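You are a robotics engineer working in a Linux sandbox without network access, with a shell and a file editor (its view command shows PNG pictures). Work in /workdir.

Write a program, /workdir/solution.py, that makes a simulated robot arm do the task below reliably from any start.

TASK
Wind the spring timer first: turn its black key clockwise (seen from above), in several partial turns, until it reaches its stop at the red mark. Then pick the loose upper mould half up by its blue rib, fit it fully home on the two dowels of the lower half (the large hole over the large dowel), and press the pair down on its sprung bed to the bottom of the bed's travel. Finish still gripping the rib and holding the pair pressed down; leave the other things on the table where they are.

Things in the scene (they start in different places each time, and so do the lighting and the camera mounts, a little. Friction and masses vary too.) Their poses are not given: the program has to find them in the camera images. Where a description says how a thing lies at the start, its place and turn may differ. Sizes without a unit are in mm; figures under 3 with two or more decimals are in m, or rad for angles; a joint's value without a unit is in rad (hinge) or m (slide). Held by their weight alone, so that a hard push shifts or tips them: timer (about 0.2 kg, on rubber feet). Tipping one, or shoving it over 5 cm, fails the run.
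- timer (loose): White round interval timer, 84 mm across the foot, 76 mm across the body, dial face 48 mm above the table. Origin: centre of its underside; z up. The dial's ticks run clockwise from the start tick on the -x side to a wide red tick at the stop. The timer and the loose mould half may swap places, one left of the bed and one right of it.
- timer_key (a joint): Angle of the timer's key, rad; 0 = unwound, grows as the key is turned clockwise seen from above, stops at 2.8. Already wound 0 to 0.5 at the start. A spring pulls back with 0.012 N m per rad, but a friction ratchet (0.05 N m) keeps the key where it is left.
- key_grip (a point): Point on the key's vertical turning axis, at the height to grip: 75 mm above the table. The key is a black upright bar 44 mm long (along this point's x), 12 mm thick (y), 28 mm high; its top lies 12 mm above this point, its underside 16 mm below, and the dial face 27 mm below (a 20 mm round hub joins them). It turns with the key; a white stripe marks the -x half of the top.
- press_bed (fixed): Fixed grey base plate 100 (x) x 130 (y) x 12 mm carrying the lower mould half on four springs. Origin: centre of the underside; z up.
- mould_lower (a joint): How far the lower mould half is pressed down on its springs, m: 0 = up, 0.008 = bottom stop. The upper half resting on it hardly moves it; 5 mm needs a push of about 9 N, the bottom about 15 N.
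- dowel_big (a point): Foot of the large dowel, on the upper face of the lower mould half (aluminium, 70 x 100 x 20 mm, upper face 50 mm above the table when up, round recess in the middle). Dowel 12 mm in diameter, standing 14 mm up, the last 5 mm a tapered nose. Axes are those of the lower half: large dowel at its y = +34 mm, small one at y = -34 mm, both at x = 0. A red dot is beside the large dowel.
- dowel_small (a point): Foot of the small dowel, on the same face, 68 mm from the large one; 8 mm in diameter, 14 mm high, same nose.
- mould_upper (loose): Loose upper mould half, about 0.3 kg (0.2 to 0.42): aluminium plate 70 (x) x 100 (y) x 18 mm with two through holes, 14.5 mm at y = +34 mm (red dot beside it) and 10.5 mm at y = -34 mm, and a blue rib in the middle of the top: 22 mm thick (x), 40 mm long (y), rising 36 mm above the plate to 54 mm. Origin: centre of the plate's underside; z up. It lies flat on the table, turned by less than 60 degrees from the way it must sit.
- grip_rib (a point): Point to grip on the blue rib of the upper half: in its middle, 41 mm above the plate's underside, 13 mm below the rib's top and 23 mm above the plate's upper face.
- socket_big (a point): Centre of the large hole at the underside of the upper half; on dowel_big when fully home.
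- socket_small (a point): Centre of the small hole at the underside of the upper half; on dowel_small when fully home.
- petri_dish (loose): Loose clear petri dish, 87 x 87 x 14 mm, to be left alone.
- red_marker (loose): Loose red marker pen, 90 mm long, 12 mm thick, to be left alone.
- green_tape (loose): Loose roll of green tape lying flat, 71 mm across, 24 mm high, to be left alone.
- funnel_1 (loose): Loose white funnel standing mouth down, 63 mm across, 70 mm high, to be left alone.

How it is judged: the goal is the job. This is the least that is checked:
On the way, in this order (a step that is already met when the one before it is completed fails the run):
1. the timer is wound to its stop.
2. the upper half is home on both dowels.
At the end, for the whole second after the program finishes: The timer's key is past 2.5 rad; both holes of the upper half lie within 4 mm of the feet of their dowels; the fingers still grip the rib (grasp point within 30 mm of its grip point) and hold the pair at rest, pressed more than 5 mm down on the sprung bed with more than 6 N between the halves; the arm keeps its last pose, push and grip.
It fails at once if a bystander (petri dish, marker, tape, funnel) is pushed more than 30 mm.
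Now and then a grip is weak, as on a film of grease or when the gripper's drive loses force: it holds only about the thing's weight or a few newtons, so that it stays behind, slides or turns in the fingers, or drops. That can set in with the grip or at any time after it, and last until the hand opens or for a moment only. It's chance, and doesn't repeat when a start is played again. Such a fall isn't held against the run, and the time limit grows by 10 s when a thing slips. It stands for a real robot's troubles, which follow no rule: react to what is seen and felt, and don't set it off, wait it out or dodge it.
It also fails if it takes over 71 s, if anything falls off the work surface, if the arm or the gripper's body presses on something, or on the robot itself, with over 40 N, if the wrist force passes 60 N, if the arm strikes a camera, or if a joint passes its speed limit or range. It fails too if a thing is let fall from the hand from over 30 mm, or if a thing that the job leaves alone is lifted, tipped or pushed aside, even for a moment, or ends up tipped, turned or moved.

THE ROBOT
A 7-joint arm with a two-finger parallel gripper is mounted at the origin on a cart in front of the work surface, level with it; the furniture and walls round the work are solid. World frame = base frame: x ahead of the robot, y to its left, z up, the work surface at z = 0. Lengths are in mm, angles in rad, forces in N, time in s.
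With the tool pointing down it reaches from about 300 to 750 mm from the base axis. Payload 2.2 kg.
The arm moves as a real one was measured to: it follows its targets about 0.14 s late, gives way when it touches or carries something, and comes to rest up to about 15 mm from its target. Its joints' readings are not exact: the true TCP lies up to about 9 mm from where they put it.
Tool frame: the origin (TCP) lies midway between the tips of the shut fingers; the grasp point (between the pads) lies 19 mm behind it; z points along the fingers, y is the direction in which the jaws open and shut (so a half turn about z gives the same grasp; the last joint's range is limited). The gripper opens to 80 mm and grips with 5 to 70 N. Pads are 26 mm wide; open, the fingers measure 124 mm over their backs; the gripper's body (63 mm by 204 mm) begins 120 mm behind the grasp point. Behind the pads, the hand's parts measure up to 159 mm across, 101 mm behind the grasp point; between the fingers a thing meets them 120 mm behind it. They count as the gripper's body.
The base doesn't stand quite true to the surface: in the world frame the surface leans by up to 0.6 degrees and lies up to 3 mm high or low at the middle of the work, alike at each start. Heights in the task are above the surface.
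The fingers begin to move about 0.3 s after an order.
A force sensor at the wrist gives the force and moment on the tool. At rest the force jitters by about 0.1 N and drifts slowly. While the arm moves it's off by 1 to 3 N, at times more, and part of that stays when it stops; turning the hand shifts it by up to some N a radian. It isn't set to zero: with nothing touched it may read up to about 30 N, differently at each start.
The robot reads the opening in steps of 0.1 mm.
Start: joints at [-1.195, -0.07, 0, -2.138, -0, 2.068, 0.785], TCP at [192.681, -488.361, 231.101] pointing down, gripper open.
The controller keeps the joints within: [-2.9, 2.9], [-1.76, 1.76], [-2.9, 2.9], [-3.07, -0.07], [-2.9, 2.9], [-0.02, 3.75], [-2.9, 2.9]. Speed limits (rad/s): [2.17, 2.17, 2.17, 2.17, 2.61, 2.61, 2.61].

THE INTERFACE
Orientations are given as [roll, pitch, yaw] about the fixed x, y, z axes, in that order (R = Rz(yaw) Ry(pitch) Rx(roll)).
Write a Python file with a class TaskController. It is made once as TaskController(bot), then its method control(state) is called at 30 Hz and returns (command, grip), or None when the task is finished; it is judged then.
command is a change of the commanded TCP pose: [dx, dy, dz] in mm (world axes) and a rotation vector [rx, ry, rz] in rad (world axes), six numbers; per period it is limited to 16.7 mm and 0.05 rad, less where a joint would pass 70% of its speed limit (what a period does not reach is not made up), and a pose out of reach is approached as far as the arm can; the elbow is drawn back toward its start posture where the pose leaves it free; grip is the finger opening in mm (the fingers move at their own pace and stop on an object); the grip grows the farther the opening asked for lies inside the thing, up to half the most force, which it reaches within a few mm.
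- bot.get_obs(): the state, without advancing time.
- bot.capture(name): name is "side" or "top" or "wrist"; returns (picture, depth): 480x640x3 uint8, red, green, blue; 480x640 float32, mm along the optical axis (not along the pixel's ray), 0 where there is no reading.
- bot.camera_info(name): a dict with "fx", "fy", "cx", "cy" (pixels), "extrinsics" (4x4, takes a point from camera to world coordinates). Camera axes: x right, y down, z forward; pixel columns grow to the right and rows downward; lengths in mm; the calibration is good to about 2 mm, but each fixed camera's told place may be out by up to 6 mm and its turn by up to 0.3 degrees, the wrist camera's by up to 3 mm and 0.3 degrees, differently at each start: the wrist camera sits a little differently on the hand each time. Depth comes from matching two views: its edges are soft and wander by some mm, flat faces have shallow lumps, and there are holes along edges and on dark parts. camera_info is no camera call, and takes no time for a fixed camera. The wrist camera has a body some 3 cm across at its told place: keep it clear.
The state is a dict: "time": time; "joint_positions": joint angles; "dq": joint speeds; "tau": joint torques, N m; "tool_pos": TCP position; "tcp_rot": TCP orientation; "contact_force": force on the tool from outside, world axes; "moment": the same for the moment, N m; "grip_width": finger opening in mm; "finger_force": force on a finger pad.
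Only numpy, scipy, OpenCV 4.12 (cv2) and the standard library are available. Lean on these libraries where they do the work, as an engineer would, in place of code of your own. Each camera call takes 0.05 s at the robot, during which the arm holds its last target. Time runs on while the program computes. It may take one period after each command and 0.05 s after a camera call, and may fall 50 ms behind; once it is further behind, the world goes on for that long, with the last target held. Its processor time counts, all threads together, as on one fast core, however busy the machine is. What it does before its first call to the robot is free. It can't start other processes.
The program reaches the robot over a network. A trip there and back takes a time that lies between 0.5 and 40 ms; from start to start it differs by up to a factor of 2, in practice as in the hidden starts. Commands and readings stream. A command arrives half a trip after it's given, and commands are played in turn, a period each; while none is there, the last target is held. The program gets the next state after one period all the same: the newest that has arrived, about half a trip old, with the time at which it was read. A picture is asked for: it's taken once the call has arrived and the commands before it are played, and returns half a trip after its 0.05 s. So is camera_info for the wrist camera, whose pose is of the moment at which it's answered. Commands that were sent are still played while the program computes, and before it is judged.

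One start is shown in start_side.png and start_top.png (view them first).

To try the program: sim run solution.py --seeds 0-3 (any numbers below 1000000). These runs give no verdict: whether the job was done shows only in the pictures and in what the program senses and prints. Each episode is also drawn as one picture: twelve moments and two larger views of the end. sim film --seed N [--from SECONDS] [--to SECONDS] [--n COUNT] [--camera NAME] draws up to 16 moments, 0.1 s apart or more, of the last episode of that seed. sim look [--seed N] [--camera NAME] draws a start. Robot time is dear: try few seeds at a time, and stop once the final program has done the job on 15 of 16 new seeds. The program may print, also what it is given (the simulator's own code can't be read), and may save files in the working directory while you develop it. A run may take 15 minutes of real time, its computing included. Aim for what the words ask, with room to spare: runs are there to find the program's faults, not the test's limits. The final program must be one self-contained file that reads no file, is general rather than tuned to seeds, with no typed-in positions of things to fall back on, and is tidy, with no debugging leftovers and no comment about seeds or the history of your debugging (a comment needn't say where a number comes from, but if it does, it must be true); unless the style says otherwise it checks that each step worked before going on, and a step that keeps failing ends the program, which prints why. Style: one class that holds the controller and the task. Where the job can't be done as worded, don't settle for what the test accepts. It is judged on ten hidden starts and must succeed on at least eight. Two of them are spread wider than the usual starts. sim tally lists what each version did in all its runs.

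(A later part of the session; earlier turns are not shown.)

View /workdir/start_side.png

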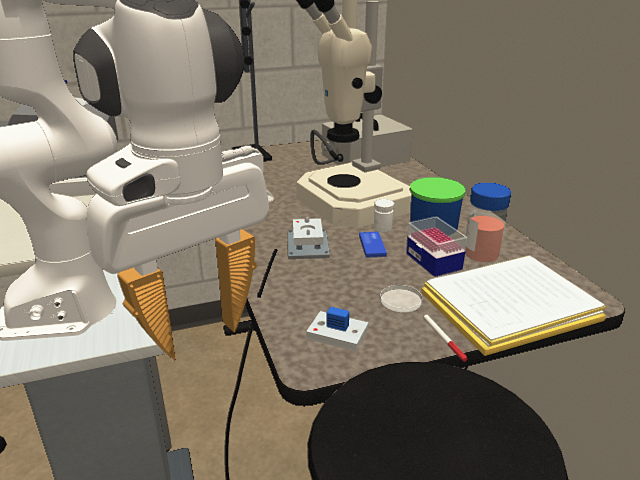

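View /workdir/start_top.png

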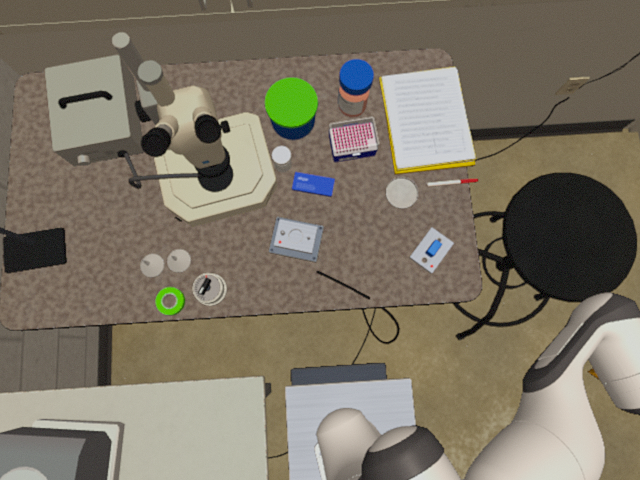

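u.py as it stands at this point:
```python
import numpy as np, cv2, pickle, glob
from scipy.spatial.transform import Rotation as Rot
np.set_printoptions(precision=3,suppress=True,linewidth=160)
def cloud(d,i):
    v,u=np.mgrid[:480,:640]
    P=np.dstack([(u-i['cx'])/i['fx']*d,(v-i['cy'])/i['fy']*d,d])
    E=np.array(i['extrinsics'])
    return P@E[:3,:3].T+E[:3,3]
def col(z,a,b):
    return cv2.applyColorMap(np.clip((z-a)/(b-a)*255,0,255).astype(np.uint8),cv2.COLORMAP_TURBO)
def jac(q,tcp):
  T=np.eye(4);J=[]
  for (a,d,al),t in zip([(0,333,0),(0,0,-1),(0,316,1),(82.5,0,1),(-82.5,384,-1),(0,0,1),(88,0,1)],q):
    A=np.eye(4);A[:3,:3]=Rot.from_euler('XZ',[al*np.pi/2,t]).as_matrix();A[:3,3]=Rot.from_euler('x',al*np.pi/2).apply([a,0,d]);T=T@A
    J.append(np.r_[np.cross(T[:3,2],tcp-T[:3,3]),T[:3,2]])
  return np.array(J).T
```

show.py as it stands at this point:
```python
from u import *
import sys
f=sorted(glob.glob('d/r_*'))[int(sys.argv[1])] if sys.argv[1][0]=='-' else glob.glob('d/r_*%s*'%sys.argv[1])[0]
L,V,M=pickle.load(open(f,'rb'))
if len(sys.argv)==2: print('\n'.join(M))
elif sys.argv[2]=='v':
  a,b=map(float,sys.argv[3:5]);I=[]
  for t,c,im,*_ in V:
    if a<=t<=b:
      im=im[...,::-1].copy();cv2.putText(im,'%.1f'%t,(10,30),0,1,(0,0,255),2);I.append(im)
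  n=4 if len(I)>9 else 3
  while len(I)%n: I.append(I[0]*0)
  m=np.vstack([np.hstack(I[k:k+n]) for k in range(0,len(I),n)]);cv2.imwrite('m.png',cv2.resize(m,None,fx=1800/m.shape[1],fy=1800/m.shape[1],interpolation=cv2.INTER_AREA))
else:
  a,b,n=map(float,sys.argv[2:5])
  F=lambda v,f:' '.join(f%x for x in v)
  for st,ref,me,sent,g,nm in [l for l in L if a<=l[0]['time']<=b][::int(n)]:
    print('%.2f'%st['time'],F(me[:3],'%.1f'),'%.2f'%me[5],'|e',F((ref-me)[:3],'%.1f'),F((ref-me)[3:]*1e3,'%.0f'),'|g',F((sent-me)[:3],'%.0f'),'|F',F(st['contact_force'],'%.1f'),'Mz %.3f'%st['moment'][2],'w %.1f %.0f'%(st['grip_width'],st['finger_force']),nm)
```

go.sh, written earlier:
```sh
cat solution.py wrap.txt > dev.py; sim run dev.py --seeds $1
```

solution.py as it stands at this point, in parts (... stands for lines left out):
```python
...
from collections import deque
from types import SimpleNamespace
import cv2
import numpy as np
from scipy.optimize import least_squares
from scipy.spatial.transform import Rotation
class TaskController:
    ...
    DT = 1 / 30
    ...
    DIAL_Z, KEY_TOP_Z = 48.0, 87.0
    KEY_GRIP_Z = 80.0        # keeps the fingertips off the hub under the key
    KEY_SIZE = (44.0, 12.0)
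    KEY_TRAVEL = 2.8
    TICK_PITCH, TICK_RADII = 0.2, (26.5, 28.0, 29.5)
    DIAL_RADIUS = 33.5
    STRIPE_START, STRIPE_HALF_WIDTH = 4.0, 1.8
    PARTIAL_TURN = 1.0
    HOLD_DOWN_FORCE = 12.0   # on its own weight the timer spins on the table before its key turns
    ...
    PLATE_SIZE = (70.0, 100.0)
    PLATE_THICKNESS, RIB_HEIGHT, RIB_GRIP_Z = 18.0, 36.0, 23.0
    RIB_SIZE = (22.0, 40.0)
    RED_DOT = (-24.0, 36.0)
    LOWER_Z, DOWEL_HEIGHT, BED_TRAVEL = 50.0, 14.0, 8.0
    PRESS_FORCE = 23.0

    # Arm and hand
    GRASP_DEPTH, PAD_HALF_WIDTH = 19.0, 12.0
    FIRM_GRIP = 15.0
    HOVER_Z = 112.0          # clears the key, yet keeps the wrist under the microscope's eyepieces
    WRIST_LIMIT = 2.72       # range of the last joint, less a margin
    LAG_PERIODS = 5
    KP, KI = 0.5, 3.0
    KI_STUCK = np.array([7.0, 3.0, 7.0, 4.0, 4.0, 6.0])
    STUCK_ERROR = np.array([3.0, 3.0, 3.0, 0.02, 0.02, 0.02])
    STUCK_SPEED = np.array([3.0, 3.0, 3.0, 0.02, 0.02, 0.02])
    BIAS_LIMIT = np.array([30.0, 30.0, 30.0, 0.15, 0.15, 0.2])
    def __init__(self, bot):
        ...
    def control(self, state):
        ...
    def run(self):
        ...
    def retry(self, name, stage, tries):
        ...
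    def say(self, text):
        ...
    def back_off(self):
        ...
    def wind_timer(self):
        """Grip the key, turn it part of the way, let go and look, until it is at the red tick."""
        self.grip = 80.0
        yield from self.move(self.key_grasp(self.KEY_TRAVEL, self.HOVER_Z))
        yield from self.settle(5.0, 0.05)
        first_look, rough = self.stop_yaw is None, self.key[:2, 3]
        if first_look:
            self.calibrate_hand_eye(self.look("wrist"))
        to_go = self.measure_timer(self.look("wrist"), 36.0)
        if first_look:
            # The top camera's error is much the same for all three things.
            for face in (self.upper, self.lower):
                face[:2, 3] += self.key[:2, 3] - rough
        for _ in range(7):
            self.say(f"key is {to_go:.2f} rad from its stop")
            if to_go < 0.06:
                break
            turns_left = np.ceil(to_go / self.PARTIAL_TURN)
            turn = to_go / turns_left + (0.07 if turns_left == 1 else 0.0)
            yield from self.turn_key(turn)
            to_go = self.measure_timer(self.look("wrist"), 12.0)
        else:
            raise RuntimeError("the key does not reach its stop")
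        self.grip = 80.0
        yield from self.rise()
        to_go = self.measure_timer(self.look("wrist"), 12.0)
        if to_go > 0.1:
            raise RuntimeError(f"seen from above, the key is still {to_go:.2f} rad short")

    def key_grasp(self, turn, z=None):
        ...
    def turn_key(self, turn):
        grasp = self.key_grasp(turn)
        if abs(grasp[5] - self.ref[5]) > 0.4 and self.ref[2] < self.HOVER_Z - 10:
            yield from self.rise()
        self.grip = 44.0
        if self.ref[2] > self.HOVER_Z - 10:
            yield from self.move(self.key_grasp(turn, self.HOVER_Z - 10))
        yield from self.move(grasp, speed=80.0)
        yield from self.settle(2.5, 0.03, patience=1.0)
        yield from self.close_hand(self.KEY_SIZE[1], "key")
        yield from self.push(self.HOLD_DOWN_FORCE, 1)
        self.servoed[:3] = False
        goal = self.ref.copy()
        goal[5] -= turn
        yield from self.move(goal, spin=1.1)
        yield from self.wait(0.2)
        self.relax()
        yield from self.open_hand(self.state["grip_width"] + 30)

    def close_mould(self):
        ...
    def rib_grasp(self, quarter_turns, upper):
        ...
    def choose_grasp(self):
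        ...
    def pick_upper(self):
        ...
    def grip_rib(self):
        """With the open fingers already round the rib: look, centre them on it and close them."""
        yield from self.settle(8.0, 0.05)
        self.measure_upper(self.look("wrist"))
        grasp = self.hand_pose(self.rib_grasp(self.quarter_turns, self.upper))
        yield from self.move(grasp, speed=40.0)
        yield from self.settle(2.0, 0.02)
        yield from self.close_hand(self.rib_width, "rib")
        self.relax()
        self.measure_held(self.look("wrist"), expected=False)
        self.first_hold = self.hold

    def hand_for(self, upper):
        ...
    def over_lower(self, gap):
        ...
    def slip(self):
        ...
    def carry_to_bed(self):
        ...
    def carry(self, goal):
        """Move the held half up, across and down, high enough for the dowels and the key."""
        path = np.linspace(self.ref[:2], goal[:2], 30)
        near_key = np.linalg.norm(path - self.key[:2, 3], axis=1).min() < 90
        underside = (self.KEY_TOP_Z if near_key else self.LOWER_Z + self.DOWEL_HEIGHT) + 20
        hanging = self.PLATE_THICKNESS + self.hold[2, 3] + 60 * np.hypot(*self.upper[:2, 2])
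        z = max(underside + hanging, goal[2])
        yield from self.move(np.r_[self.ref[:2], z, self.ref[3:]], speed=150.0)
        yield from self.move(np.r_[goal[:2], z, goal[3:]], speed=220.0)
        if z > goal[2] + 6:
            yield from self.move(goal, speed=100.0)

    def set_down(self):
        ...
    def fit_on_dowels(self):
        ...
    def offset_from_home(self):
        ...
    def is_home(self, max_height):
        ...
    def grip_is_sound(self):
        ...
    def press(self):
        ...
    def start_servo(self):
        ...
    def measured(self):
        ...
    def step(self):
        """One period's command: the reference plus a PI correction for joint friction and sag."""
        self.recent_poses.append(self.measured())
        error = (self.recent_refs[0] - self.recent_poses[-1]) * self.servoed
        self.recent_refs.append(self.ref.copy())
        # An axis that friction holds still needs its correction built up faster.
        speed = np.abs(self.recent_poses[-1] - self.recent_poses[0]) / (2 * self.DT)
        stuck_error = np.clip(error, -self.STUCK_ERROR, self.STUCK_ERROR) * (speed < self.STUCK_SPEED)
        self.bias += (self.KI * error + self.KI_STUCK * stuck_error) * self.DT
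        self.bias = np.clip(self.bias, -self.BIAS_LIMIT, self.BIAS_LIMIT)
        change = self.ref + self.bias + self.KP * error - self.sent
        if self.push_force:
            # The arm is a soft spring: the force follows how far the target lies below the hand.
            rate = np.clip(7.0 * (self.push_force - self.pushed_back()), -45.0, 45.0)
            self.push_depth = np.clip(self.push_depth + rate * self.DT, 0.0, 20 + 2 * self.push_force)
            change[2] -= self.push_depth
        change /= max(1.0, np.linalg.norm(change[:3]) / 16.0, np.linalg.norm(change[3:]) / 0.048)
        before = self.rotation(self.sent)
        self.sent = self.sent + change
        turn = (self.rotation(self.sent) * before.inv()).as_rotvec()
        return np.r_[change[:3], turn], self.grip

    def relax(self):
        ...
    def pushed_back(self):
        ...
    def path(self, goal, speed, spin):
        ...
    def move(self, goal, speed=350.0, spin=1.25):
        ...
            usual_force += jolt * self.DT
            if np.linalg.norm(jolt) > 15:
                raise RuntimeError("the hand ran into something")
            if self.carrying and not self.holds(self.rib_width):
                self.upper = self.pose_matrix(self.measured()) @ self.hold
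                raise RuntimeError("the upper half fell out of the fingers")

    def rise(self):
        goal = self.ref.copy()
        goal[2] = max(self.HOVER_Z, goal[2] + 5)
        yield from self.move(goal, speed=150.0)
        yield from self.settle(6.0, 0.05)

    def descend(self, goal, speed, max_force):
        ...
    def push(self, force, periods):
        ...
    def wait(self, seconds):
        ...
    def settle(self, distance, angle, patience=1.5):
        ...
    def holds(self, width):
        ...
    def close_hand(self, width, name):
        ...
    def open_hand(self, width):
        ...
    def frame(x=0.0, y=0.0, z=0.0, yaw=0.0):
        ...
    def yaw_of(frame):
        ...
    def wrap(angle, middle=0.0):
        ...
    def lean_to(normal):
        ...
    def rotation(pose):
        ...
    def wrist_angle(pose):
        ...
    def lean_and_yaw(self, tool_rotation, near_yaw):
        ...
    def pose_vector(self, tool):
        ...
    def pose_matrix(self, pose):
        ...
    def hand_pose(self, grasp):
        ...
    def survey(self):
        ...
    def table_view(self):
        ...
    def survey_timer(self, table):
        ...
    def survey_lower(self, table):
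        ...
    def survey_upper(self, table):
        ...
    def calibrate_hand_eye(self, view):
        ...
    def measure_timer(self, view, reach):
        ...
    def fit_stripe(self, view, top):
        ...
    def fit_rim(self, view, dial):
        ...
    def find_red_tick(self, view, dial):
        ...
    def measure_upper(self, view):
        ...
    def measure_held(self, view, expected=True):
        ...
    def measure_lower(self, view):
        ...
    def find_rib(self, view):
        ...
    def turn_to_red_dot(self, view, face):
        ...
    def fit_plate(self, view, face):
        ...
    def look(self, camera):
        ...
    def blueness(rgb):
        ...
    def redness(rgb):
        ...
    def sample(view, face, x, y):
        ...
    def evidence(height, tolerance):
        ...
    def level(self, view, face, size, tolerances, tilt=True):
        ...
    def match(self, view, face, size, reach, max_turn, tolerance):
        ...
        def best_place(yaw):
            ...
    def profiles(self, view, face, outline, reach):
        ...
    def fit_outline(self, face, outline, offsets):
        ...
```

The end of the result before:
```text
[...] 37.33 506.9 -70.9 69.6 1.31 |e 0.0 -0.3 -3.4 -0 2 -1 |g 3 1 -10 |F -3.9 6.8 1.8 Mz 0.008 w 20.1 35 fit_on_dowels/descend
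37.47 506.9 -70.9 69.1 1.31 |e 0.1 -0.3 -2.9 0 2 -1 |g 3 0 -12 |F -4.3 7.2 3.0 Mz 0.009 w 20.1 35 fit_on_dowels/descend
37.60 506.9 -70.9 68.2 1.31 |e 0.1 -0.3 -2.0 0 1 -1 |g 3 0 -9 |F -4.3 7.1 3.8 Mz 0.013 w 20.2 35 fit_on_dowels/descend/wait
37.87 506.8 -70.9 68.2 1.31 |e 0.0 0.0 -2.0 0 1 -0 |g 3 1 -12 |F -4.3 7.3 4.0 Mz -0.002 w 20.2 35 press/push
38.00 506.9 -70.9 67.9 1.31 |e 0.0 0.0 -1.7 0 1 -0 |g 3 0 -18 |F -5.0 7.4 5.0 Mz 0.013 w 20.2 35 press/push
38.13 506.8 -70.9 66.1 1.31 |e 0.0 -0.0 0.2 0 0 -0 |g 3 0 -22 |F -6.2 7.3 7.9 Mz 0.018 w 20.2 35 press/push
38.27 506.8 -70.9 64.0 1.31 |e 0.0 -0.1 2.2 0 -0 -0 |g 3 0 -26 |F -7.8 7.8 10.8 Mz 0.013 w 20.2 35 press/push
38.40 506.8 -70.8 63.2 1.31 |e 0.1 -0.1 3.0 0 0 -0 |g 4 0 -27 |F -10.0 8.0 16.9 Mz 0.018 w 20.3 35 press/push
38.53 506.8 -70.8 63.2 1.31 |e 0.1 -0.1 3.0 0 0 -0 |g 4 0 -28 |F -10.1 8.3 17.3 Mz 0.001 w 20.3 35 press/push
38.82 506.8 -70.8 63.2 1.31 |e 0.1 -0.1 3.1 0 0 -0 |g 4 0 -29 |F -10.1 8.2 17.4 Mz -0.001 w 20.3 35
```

```bash
cd /workdir; sed -i 's/WRIST_LIMIT = 2.72       #/WRIST_LIMIT = 2.78       #/' solution.py; cat > clr.py <<'E'
from u import *
import sys
from solution import TaskController as TC
from scipy.spatial import cKDTree
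c=TC(None)
for f in sorted(glob.glob('d/r_*'))[-int(sys.argv[1]):]:
  L,V,M=pickle.load(open(f,'rb'))
  t,n,im,d,pose,lens,_=V[0]
  P=cloud(d,dict(fx=lens[0,0],fy=lens[1,1],cx=lens[0,2],cy=lens[1,2],extrinsics=pose))[d>0]
  P=P[(P[:,0]>500)&(P[:,0]<800)&(P[:,2]>110)&(P[:,2]<800)&(abs(P[:,1])<600)]
  P=P[cKDTree(P).query(P,6)[0][:,-1]<7]
  b=[1e9]*3
  for st,ref,me,*_ in L[::3]:
    T=np.linalg.inv(c.pose_matrix(me));Q=P@T[:3,:3].T+T[:3,3]
    body=np.linalg.norm(np.maximum(abs(Q-[0,0,-172])-[32,102,33],0),axis=1).min()
    cam=np.linalg.norm(Q-[78,0,-195],axis=1).min()-28
    wr=np.hypot(np.maximum(np.hypot(Q[:,0],Q[:,1])-55,0),np.maximum(abs(Q[:,2]+300)-95,0)).min()
    b=np.minimum(b,[body,cam,wr])
  q=np.array([l[0]['joint_positions'] for l in L])
  print(f[-9:],b.round(),'q7',q[:,6].min().round(2),q[:,6].max().round(2),'T',L[-1][0]['time'], 'minff',min(l[0]['finger_force'] for l in L if l[4]==0 and 'close_hand' not in l[5]))
E
python3 clr.py 5; sh go.sh 18,20,21,22,28,29 | grep -v -e "key is" -e drawn
```

```text
049720.pk [98. 29. 44.] q7 -2.5 1.12 T 41.3 minff 34.99463187530637
412645.pk [ 49. 159.  34.] q7 -2.52 0.79 T 40.7167 minff 34.99788209795952
799473.pk [140. 228. 111.] q7 -2.09 0.79 T 37.8333 minff 34.994380474090576
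545617.pk [28. 35. 15.] q7 -1.27 1.6 T 38.8167 minff 34.996689989093284
986539.pk [ 87. 139.  89.] q7 -2.69 1.86 T 49.35 minff 34.989843713119626
seed 18: ran (41.24 s, 0.81 s of it while the program computed)
  peaks (forces smoothed over 0.04 s; joint_speed as a share of its limit): {'wrist_N': 20.34, 'joint_speed': 0.43}
  printed:
    [ 39.9 s] pressed 8.5 mm down, holes within 1.0 mm of the dowels
    [ 39.9 s] done: timer wound, mould closed and held pressed down
    d/r_1799218716205537775.pk
seed 20: ran (41.63 s, 0.76 s of it while the program computed)
  peaks (forces smoothed over 0.04 s; joint_speed as a share of its limit): {'wrist_N': 20.71, 'joint_speed': 0.69}
  printed:
    [ 40.3 s] pressed 7.6 mm down, holes within 1.1 mm of the dowels
    [ 40.3 s] done: timer wound, mould closed and held pressed down
    d/r_1799218718386715564.pk
seed 21: ran (42.25 s, 0.92 s of it while the program computed)
  peaks (forces smoothed over 0.04 s; joint_speed as a share of its limit): {'wrist_N': 20.08, 'joint_speed': 0.43}
  printed:
    [ 40.9 s] pressed 8.0 mm down, holes within 0.8 mm of the dowels
    [ 40.9 s] done: timer wound, mould closed and held pressed down
    d/r_1799218718041036415.pk
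seed 22: ran (42.04 s, 1.12 s of it while the program computed)
  peaks (forces smoothed over 0.04 s; joint_speed as a share of its limit): {'wrist_N': 20.67, 'joint_speed': 0.59}
  printed:
    [ 40.7 s] pressed 7.4 mm down, holes within 0.6 mm of the dowels
    [ 40.7 s] done: timer wound, mould closed and held pressed down
    d/r_1799218720503849848.pk
seed 28: ran (38.68 s, 0.69 s of it while the program computed)
  peaks (forces smoothed over 0.04 s; joint_speed as a share of its limit): {'wrist_N': 19.66, 'joint_speed': 0.6}
  printed:
    [ 37.4 s] pressed 8.6 mm down, holes within 0.8 mm of the dowels
    [ 37.4 s] done: timer wound, mould closed and held pressed down
    d/r_1799218787626523143.pk
seed 29: ran (49.98 s, 1.11 s of it while the program computed)
  peaks (forces smoothed over 0.04 s; joint_speed as a share of its limit): {'wrist_N': 20.01, 'joint_speed': 0.42}
  printed:
    [ 29.5 s] closing the mould: the rib slips on lifting (22 mm, 0.01 rad)
    [ 48.6 s] pressed 8.5 mm down, holes within 1.2 mm of the dowels
    [ 48.6 s] done: timer wound, mould closed and held pressed down
    d/r_1799218821338260346.pk
6 run
```

```bash
cd /workdir; python3 show.py 338260346 26.5 38 6 | cut -c1-170; python3 clr.py 6; python3 - <<'E'
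s=open('solution.py').read()
def R(a,b):
    global s
    assert s.count(a)==1,a
    s=s.replace(a,b)
R("    HOVER_Z = 112.0          # clears the key, yet keeps the wrist under the microscope's eyepieces\n","    HOVER_GAP = 20.0         # over the key; much more brings the wrist up to the microscope's eyepieces\n")
s=s.replace("self.HOVER_Z - 10","self.hover_z - 8").replace("self.HOVER_Z","self.hover_z")
R('''    def rise(self):''','''    @property
    def hover_z(self):
        return self.key[2, 3] + self.HOVER_GAP

    def rise(self):''')
R("        self.bias += (self.KI * error + self.KI_STUCK * stuck_error) * self.DT\n","        drift = np.clip(error, -2 * self.STUCK_ERROR, 2 * self.STUCK_ERROR)\n        self.bias += (self.KI * drift + self.KI_STUCK * stuck_error) * self.DT\n")
R("goal[2] + 5)\n        yield from self.move(goal, speed=150.0)","goal[2])\n        yield from self.move(goal, speed=110.0)")
R("z, self.ref[3:]], speed=150.0)","z, self.ref[3:]], speed=110.0)")
open('solution.py','w').write(s)
E
cat > inj.txt <<'E'

_C=TaskController
class TaskController(_C):
    t0=None
    def control(s,st):
        r=super().control(st)
        if r is None: return r
        nm=s.L[-1][5]
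        if s.t0 is None and s.grip==0:
            dist=np.hypot(*(st['tool_pos'][:2]-s.lower[:2,3]))
            if COND: s.t0=st['time']; print('INJECT',s.t0,nm)
        if s.t0 is not None:
            if s.grip>0: s.t0=-99
            if s.t0>0 and st['time']-s.t0<DUR: return r[0],WID
        return r
E
inj(){ cat solution.py wrap.txt > inj$1.py; sed -e "s/COND/$2/" -e "s/DUR/$3/" -e "s/WID/$4/" inj.txt >> inj$1.py; sim run inj$1.py --seeds $1 | grep -v "key is"; }
inj 31 "'carry\/' in nm and dist<150" 0.2 26
inj 32 "'fit_on' in nm" 0.2 26
inj 33 "'descend' in nm" 0.2 26
inj 34 "'press' in nm" 9 21.8
```

```text
26.51 408.4 272.2 28.1 1.16 |e 1.2 2.5 -3.9 5 5 0 |g -2 4 -2 |F -14.6 0.2 -1.3 Mz 0.260 w 50.0 0 pick_upper/grip_rib/settle
26.71 408.3 272.4 27.6 1.15 |e 1.3 2.2 -3.4 1 3 7 |g 0 6 -5 |F -14.3 0.1 -0.9 Mz 0.248 w 50.0 0 pick_upper/grip_rib/settle
26.91 407.7 272.6 24.6 1.15 |e 1.9 2.0 -0.3 0 1 6 |g 3 7 -2 |F -14.3 0.5 -1.2 Mz 0.248 w 50.0 0 pick_upper/grip_rib/settle
27.11 408.4 273.4 23.7 1.16 |e 1.2 1.3 0.5 -0 0 1 |g 4 8 0 |F -14.3 0.1 -1.5 Mz 0.246 w 50.0 0 pick_upper/grip_rib/settle
27.31 410.5 275.0 24.8 1.16 |e -1.0 -0.4 -0.5 -2 3 0 |g 1 5 -2 |F -14.6 0.1 -1.3 Mz 0.251 w 50.0 0 pick_upper/grip_rib/settle
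27.51 410.2 274.9 24.1 1.16 |e -0.6 -0.3 0.2 -2 2 -0 |g 1 6 -1 |F -14.6 -0.1 -1.4 Mz 0.245 w 50.0 0 pick_upper/grip_rib/close_hand
27.71 410.1 274.9 23.9 1.16 |e -0.5 -0.2 0.4 -1 2 -0 |g 2 6 -1 |F -14.7 0.1 -1.1 Mz 0.247 w 48.9 0 pick_upper/grip_rib/close_hand
27.91 410.1 274.9 23.9 1.16 |e -0.5 -0.2 0.4 -1 2 -0 |g 2 6 -1 |F -14.5 0.1 -1.0 Mz 0.254 w 31.0 0 pick_upper/grip_rib/close_hand
28.11 410.1 275.0 23.8 1.16 |e -0.5 -0.3 0.4 -1 1 -0 |g 2 6 -1 |F -15.0 -0.0 -0.1 Mz 0.248 w 20.0 35 pick_upper/grip_rib/close_hand
28.43 410.1 275.0 23.8 1.16 |e -0.0 -0.0 5.0 -0 -0 -0 |g 2 6 4 |F -14.9 0.1 -0.6 Mz 0.246 w 21.6 6 carry_to_bed/move
28.62 411.0 275.9 25.1 1.16 |e -0.9 -1.0 17.8 -1 -1 0 |g 0 4 22 |F -15.4 0.5 -2.3 Mz 0.259 w 21.6 6 carry_to_bed/move
28.82 413.5 277.8 35.4 1.16 |e -3.4 -2.8 10.4 1 -3 0 |g -5 0 21 |F -14.0 0.3 -1.8 Mz 0.255 w 21.4 6 carry_to_bed/settle
29.02 414.6 278.5 47.5 1.16 |e -4.5 -3.5 -1.7 -1 2 -0 |g -9 -3 5 |F -14.9 0.3 -1.1 Mz 0.258 w 20.5 6 carry_to_bed/settle
29.23 413.5 276.5 47.2 1.16 |e -3.4 -1.5 -1.4 1 1 0 |g -11 -3 4 |F -14.0 -0.2 -0.8 Mz 0.253 w 20.4 6 carry_to_bed/settle
29.43 411.6 274.5 45.5 1.16 |e -1.5 0.5 0.3 3 -3 0 |g -9 0 6 |F -13.7 -0.2 -1.1 Mz 0.243 w 20.8 6 carry_to_bed/settle
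29.77 410.9 274.7 45.4 1.16 |e 0.0 0.1 -1.8 -2 1 0 |g -5 -0 4 |F -14.8 0.7 -1.2 Mz 0.246 w 20.8 6 set_down/descend
29.97 410.8 274.7 45.4 1.16 |e -0.9 0.6 -5.8 -3 2 1 |g -6 0 -3 |F -14.1 0.3 -0.8 Mz 0.244 w 20.8 6 set_down/descend
30.17 409.4 274.0 43.9 1.16 |e 0.4 1.3 -4.3 -2 -1 1 |g -5 2 -7 |F -13.7 0.1 -0.5 Mz 0.249 w 20.9 6 set_down/descend
30.37 408.4 274.2 40.6 1.16 |e 1.5 1.0 -1.0 -0 -2 -1 |g -2 3 -3 |F -13.7 -0.4 -0.4 Mz 0.243 w 21.2 6 set_down/descend
30.57 408.4 274.5 39.8 1.16 |e 1.5 0.8 -0.2 -0 -2 -2 |g -2 3 -2 |F -14.2 -0.4 -0.6 Mz 0.241 w 21.2 6 set_down/descend/wait
30.77 408.4 274.5 39.8 1.16 |e 1.4 0.8 -0.2 0 -1 -2 |g -3 3 -2 |F -14.4 -0.5 -0.6 Mz 0.251 w 21.2 6 open_hand
30.97 408.4 274.5 39.8 1.16 |e 1.4 0.7 -0.1 0 -1 -2 |g -3 3 -2 |F -14.7 -0.1 -1.2 Mz 0.250 w 22.4 0 open_hand
31.17 408.3 275.0 39.6 1.17 |e 1.6 0.2 -0.0 -0 0 -4 |g -2 2 -2 |F -14.5 0.0 -1.1 Mz 0.251 w 40.3 0 open_hand
31.37 407.8 275.0 39.3 1.17 |e 0.5 0.0 3.3 0 -0 -1 |g -3 2 2 |F -14.2 -0.2 -1.2 Mz 0.247 w 46.2 0 rise/move
31.57 407.9 275.1 39.7 1.17 |e 0.4 -0.1 24.1 0 1 -1 |g -2 2 28 |F -14.8 -0.1 -1.8 Mz 0.258 w 46.3 0 rise/move
31.77 409.7 274.7 57.8 1.16 |e -1.4 0.4 34.8 4 -1 1 |g -5 3 47 |F -14.1 -0.0 -1.9 Mz 0.245 w 46.3 0 rise/move
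31.97 411.5 275.7 97.1 1.16 |e -3.2 -0.7 13.4 2 7 3 |g -10 1 23 |F -13.8 0.6 -0.7 Mz 0.244 w 46.3 0 rise/move
32.17 408.7 275.4 117.4 1.16 |e -0.4 -0.4 -5.4 -2 10 5 |g -7 1 -1 |F -14.7 -0.2 -0.1 Mz 0.263 w 46.3 0 rise/settle
32.37 407.1 274.0 116.5 1.16 |e 1.2 1.1 -4.5 0 3 4 |g -4 3 -3 |F -14.1 0.2 -0.9 Mz 0.247 w 46.3 0 rise/settle
32.57 406.6 273.0 114.2 1.17 |e 1.7 2.1 -2.2 2 -1 0 |g -1 6 -1 |F -14.3 0.1 -1.4 Mz 0.251 w 46.3 0 rise/settle
32.77 405.9 272.9 112.8 1.17 |e 2.4 2.1 -0.8 3 -4 -0 |g 1 8 -0 |F -14.4 -0.2 -1.2 Mz 0.250 w 46.3 0 pick_upper/move
32.97 406.4 274.0 112.5 1.17 |e 3.7 0.7 -0.5 0 10 -0 |g 5 7 -1 |F -14.4 0.2 -1.1 Mz 0.253 w 46.3 0 pick_upper/move
33.17 409.6 273.9 111.4 1.17 |e 0.5 0.7 0.6 -3 7 0 |g 3 8 1 |F -14.6 -0.1 -0.6 Mz 0.263 w 52.4 0 pick_upper/settle
33.37 411.9 275.2 110.8 1.17 |e -1.8 -0.5 1.2 -2 3 0 |g -2 6 2 |F -14.4 0.2 -1.2 Mz 0.248 w 71.9 0 pick_upper/settle
33.68 411.3 275.4 110.9 1.17 |e -1.9 -1.0 -10.7 1 -7 -1 |g -3 5 -7 |F -14.4 0.2 -1.2 Mz 0.240 w 80.0 0 pick_upper/move
33.88 411.1 276.5 103.2 1.17 |e -2.9 -2.7 -24.1 -1 -14 -3 |g -7 1 -27 |F -14.4 0.9 0.9 Mz 0.247 w 76.7 0 pick_upper/move
34.08 406.0 274.9 78.3 1.17 |e 2.3 -1.1 0.3 -3 -12 -6 |g -0 2 -1 |F -15.4 0.4 -2.1 Mz 0.259 w 57.7 0 pick_upper/move
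34.28 405.8 275.0 72.9 1.17 |e 2.5 -1.2 -0.4 -4 -11 -1 |g 3 1 4 |F -14.9 0.2 -1.4 Mz 0.250 w 50.1 0 pick_upper/move
34.48 408.3 275.5 73.2 1.16 |e 0.3 -1.6 -15.5 -5 -2 1 |g -0 -1 -15 |F -14.5 0.3 -0.3 Mz 0.260 w 50.0 0 pick_upper/move
34.68 408.4 274.2 60.6 1.17 |e 0.5 -0.2 -18.2 -2 3 0 |g -0 0 -23 |F -14.8 -0.2 -0.9 Mz 0.263 w 50.0 0 pick_upper/move
34.88 407.3 273.2 38.9 1.17 |e 1.8 0.8 -4.5 2 -3 -0 |g 3 2 -7 |F -13.9 -0.3 -1.7 Mz 0.254 w 50.0 0 pick_upper/move
35.08 407.7 272.9 30.3 1.17 |e 1.4 1.1 3.6 2 -3 0 |g 5 4 5 |F -14.6 -0.2 -1.4 Mz 0.258 w 50.0 0 pick_upper/grip_rib/settle
35.28 409.6 274.1 31.5 1.17 |e -0.5 -0.1 2.4 -1 0 0 |g 2 2 5 |F -14.4 -0.0 -1.2 Mz 0.251 w 50.0 0 pick_upper/grip_rib/settle
35.64 409.9 274.8 31.9 1.17 |e -0.8 -0.8 1.7 -1 2 -1 |g 1 1 8 |F -14.5 0.1 -1.1 Mz 0.258 w 50.0 0 pick_upper/grip_rib/move
35.84 409.9 274.9 31.9 1.17 |e -1.0 -0.4 -4.6 -2 3 0 |g -1 0 4 |F -14.3 0.1 -1.1 Mz 0.245 w 50.0 0 pick_upper/grip_rib/move
36.04 409.6 275.3 31.9 1.17 |e -0.8 -0.6 -7.6 -2 4 0 |g -3 -1 -7 |F -14.4 0.1 -1.0 Mz 0.255 w 50.0 0 pick_upper/grip_rib/move
36.24 407.4 274.1 27.7 1.17 |e 1.4 0.7 -3.4 3 -3 0 |g 1 1 -4 |F -14.4 0.1 -1.3 Mz 0.245 w 50.0 0 pick_upper/grip_rib/settle
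36.44 407.4 273.7 24.3 1.17 |e 1.4 1.1 -0.0 3 -4 1 |g 3 2 0 |F -14.7 -0.1 -1.3 Mz 0.247 w 50.0 0 pick_upper/grip_rib/settle
36.64 408.6 274.4 24.6 1.17 |e 0.2 0.4 -0.3 1 -0 1 |g 1 2 -0 |F -14.3 0.1 -1.0 Mz 0.239 w 50.0 0 pick_upper/grip_rib/close_hand
36.84 408.7 274.4 24.6 1.17 |e 0.1 0.4 -0.3 1 0 1 |g 1 2 -0 |F -14.2 0.1 -0.8 Mz 0.242 w 50.0 0 pick_upper/grip_rib/close_hand
37.04 408.7 274.4 24.6 1.17 |e 0.1 0.4 -0.3 1 0 1 |g 1 2 -0 |F -14.4 0.1 -0.8 Mz 0.248 w 43.8 0 pick_upper/grip_rib/close_hand
37.24 408.7 274.4 24.6 1.17 |e 0.1 0.4 -0.3 1 0 1 |g 1 2 -0 |F -14.2 0.1 -0.9 Mz 0.249 w 24.3 0 pick_upper/grip_rib/close_hand
37.54 408.7 274.4 24.6 1.17 |e -0.0 0.0 0.1 0 0 -0 |g 1 1 -0 |F -14.4 0.3 -0.9 Mz 0.231 w 19.9 35 carry_to_bed/move
37.74 408.7 274.4 24.6 1.17 |e -0.0 0.0 9.8 0 0 -0 |g 1 1 10 |F -14.4 0.3 -1.0 Mz 0.236 w 19.9 35 carry_to_bed/move
37.94 408.6 274.3 26.0 1.17 |e 0.1 0.2 20.1 1 -2 0 |g 1 1 32 |F -14.4 0.0 -5.2 Mz 0.243 w 19.9 35 carry_to_bed/move
537775.pk [31. 22. 30.] q7 -1.7 1.5 T 39.8583 minff 34.99554365873337
036415.pk [125. 112. 100.] q7 -1.61 1.72 T 40.9417 minff 34.9928725627251
715564.pk [52. 72. 46.] q7 -2.71 0.79 T 40.275 minff 34.987074080854654
849848.pk [47. 53. 37.] q7 -1.9 0.92 T 40.7333 minff 34.99246629886329
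523143.pk [92. 54. 54.] q7 -0.8 2.35 T 37.3833 minff 34.98659231700003
260346.pk [114. 145. 109.] q7 -2.7 0.79 T 48.6083 minff 6.1474549770355225
seed 31: ran (1.36 s)
  peaks (forces smoothed over 0.04 s; joint_speed as a share of its limit): {'wrist_N': 0.05, 'joint_speed': 0.0}
  printed:
    [  0.0 s] giving up: the top camera does not see the timer
    d/r_1799218900267399719.pk
1 run
seed 32: ran (47.18 s, 0.62 s of it while the program computed)
  peaks (forces smoothed over 0.04 s; joint_speed as a share of its limit): {'wrist_N': 26.21, 'joint_speed': 0.43}
  printed:
    INJECT 34.4417 fit_on_dowels/settle
    [ 39.7 s] the grip on the rib has given way, gripping it afresh
    [ 45.9 s] pressed 7.3 mm down, holes within 1.6 mm of the dowels
    [ 45.9 s] done: timer wound, mould closed and held pressed down
    d/r_1799218997091772738.pk
seed 32 drawn, picture: /workdir/pics/film_17_32.png
1 run
seed 33: ran (42.66 s, 0.77 s of it while the program computed)
  peaks (forces smoothed over 0.04 s; joint_speed as a share of its limit): {'wrist_N': 23.24, 'joint_speed': 0.6}
  printed:
    INJECT 33.3917 fit_on_dowels/descend
    [ 36.2 s] the grip on the rib has given way, gripping it afresh
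    [ 41.4 s] pressed 8.3 mm down, holes within 0.7 mm of the dowels
    [ 41.4 s] done: timer wound, mould closed and held pressed down
    d/r_1799219160790075215.pk
seed 33 drawn, picture: /workdir/pics/film_18_33.png
1 run
seed 34: ran (1.36 s)
  peaks (forces smoothed over 0.04 s; joint_speed as a share of its limit): {'wrist_N': 0.05, 'joint_speed': 0.0}
  printed:
    [  0.0 s] giving up: the top camera does not see the timer
    d/r_1799219175674259503.pk
1 run
```

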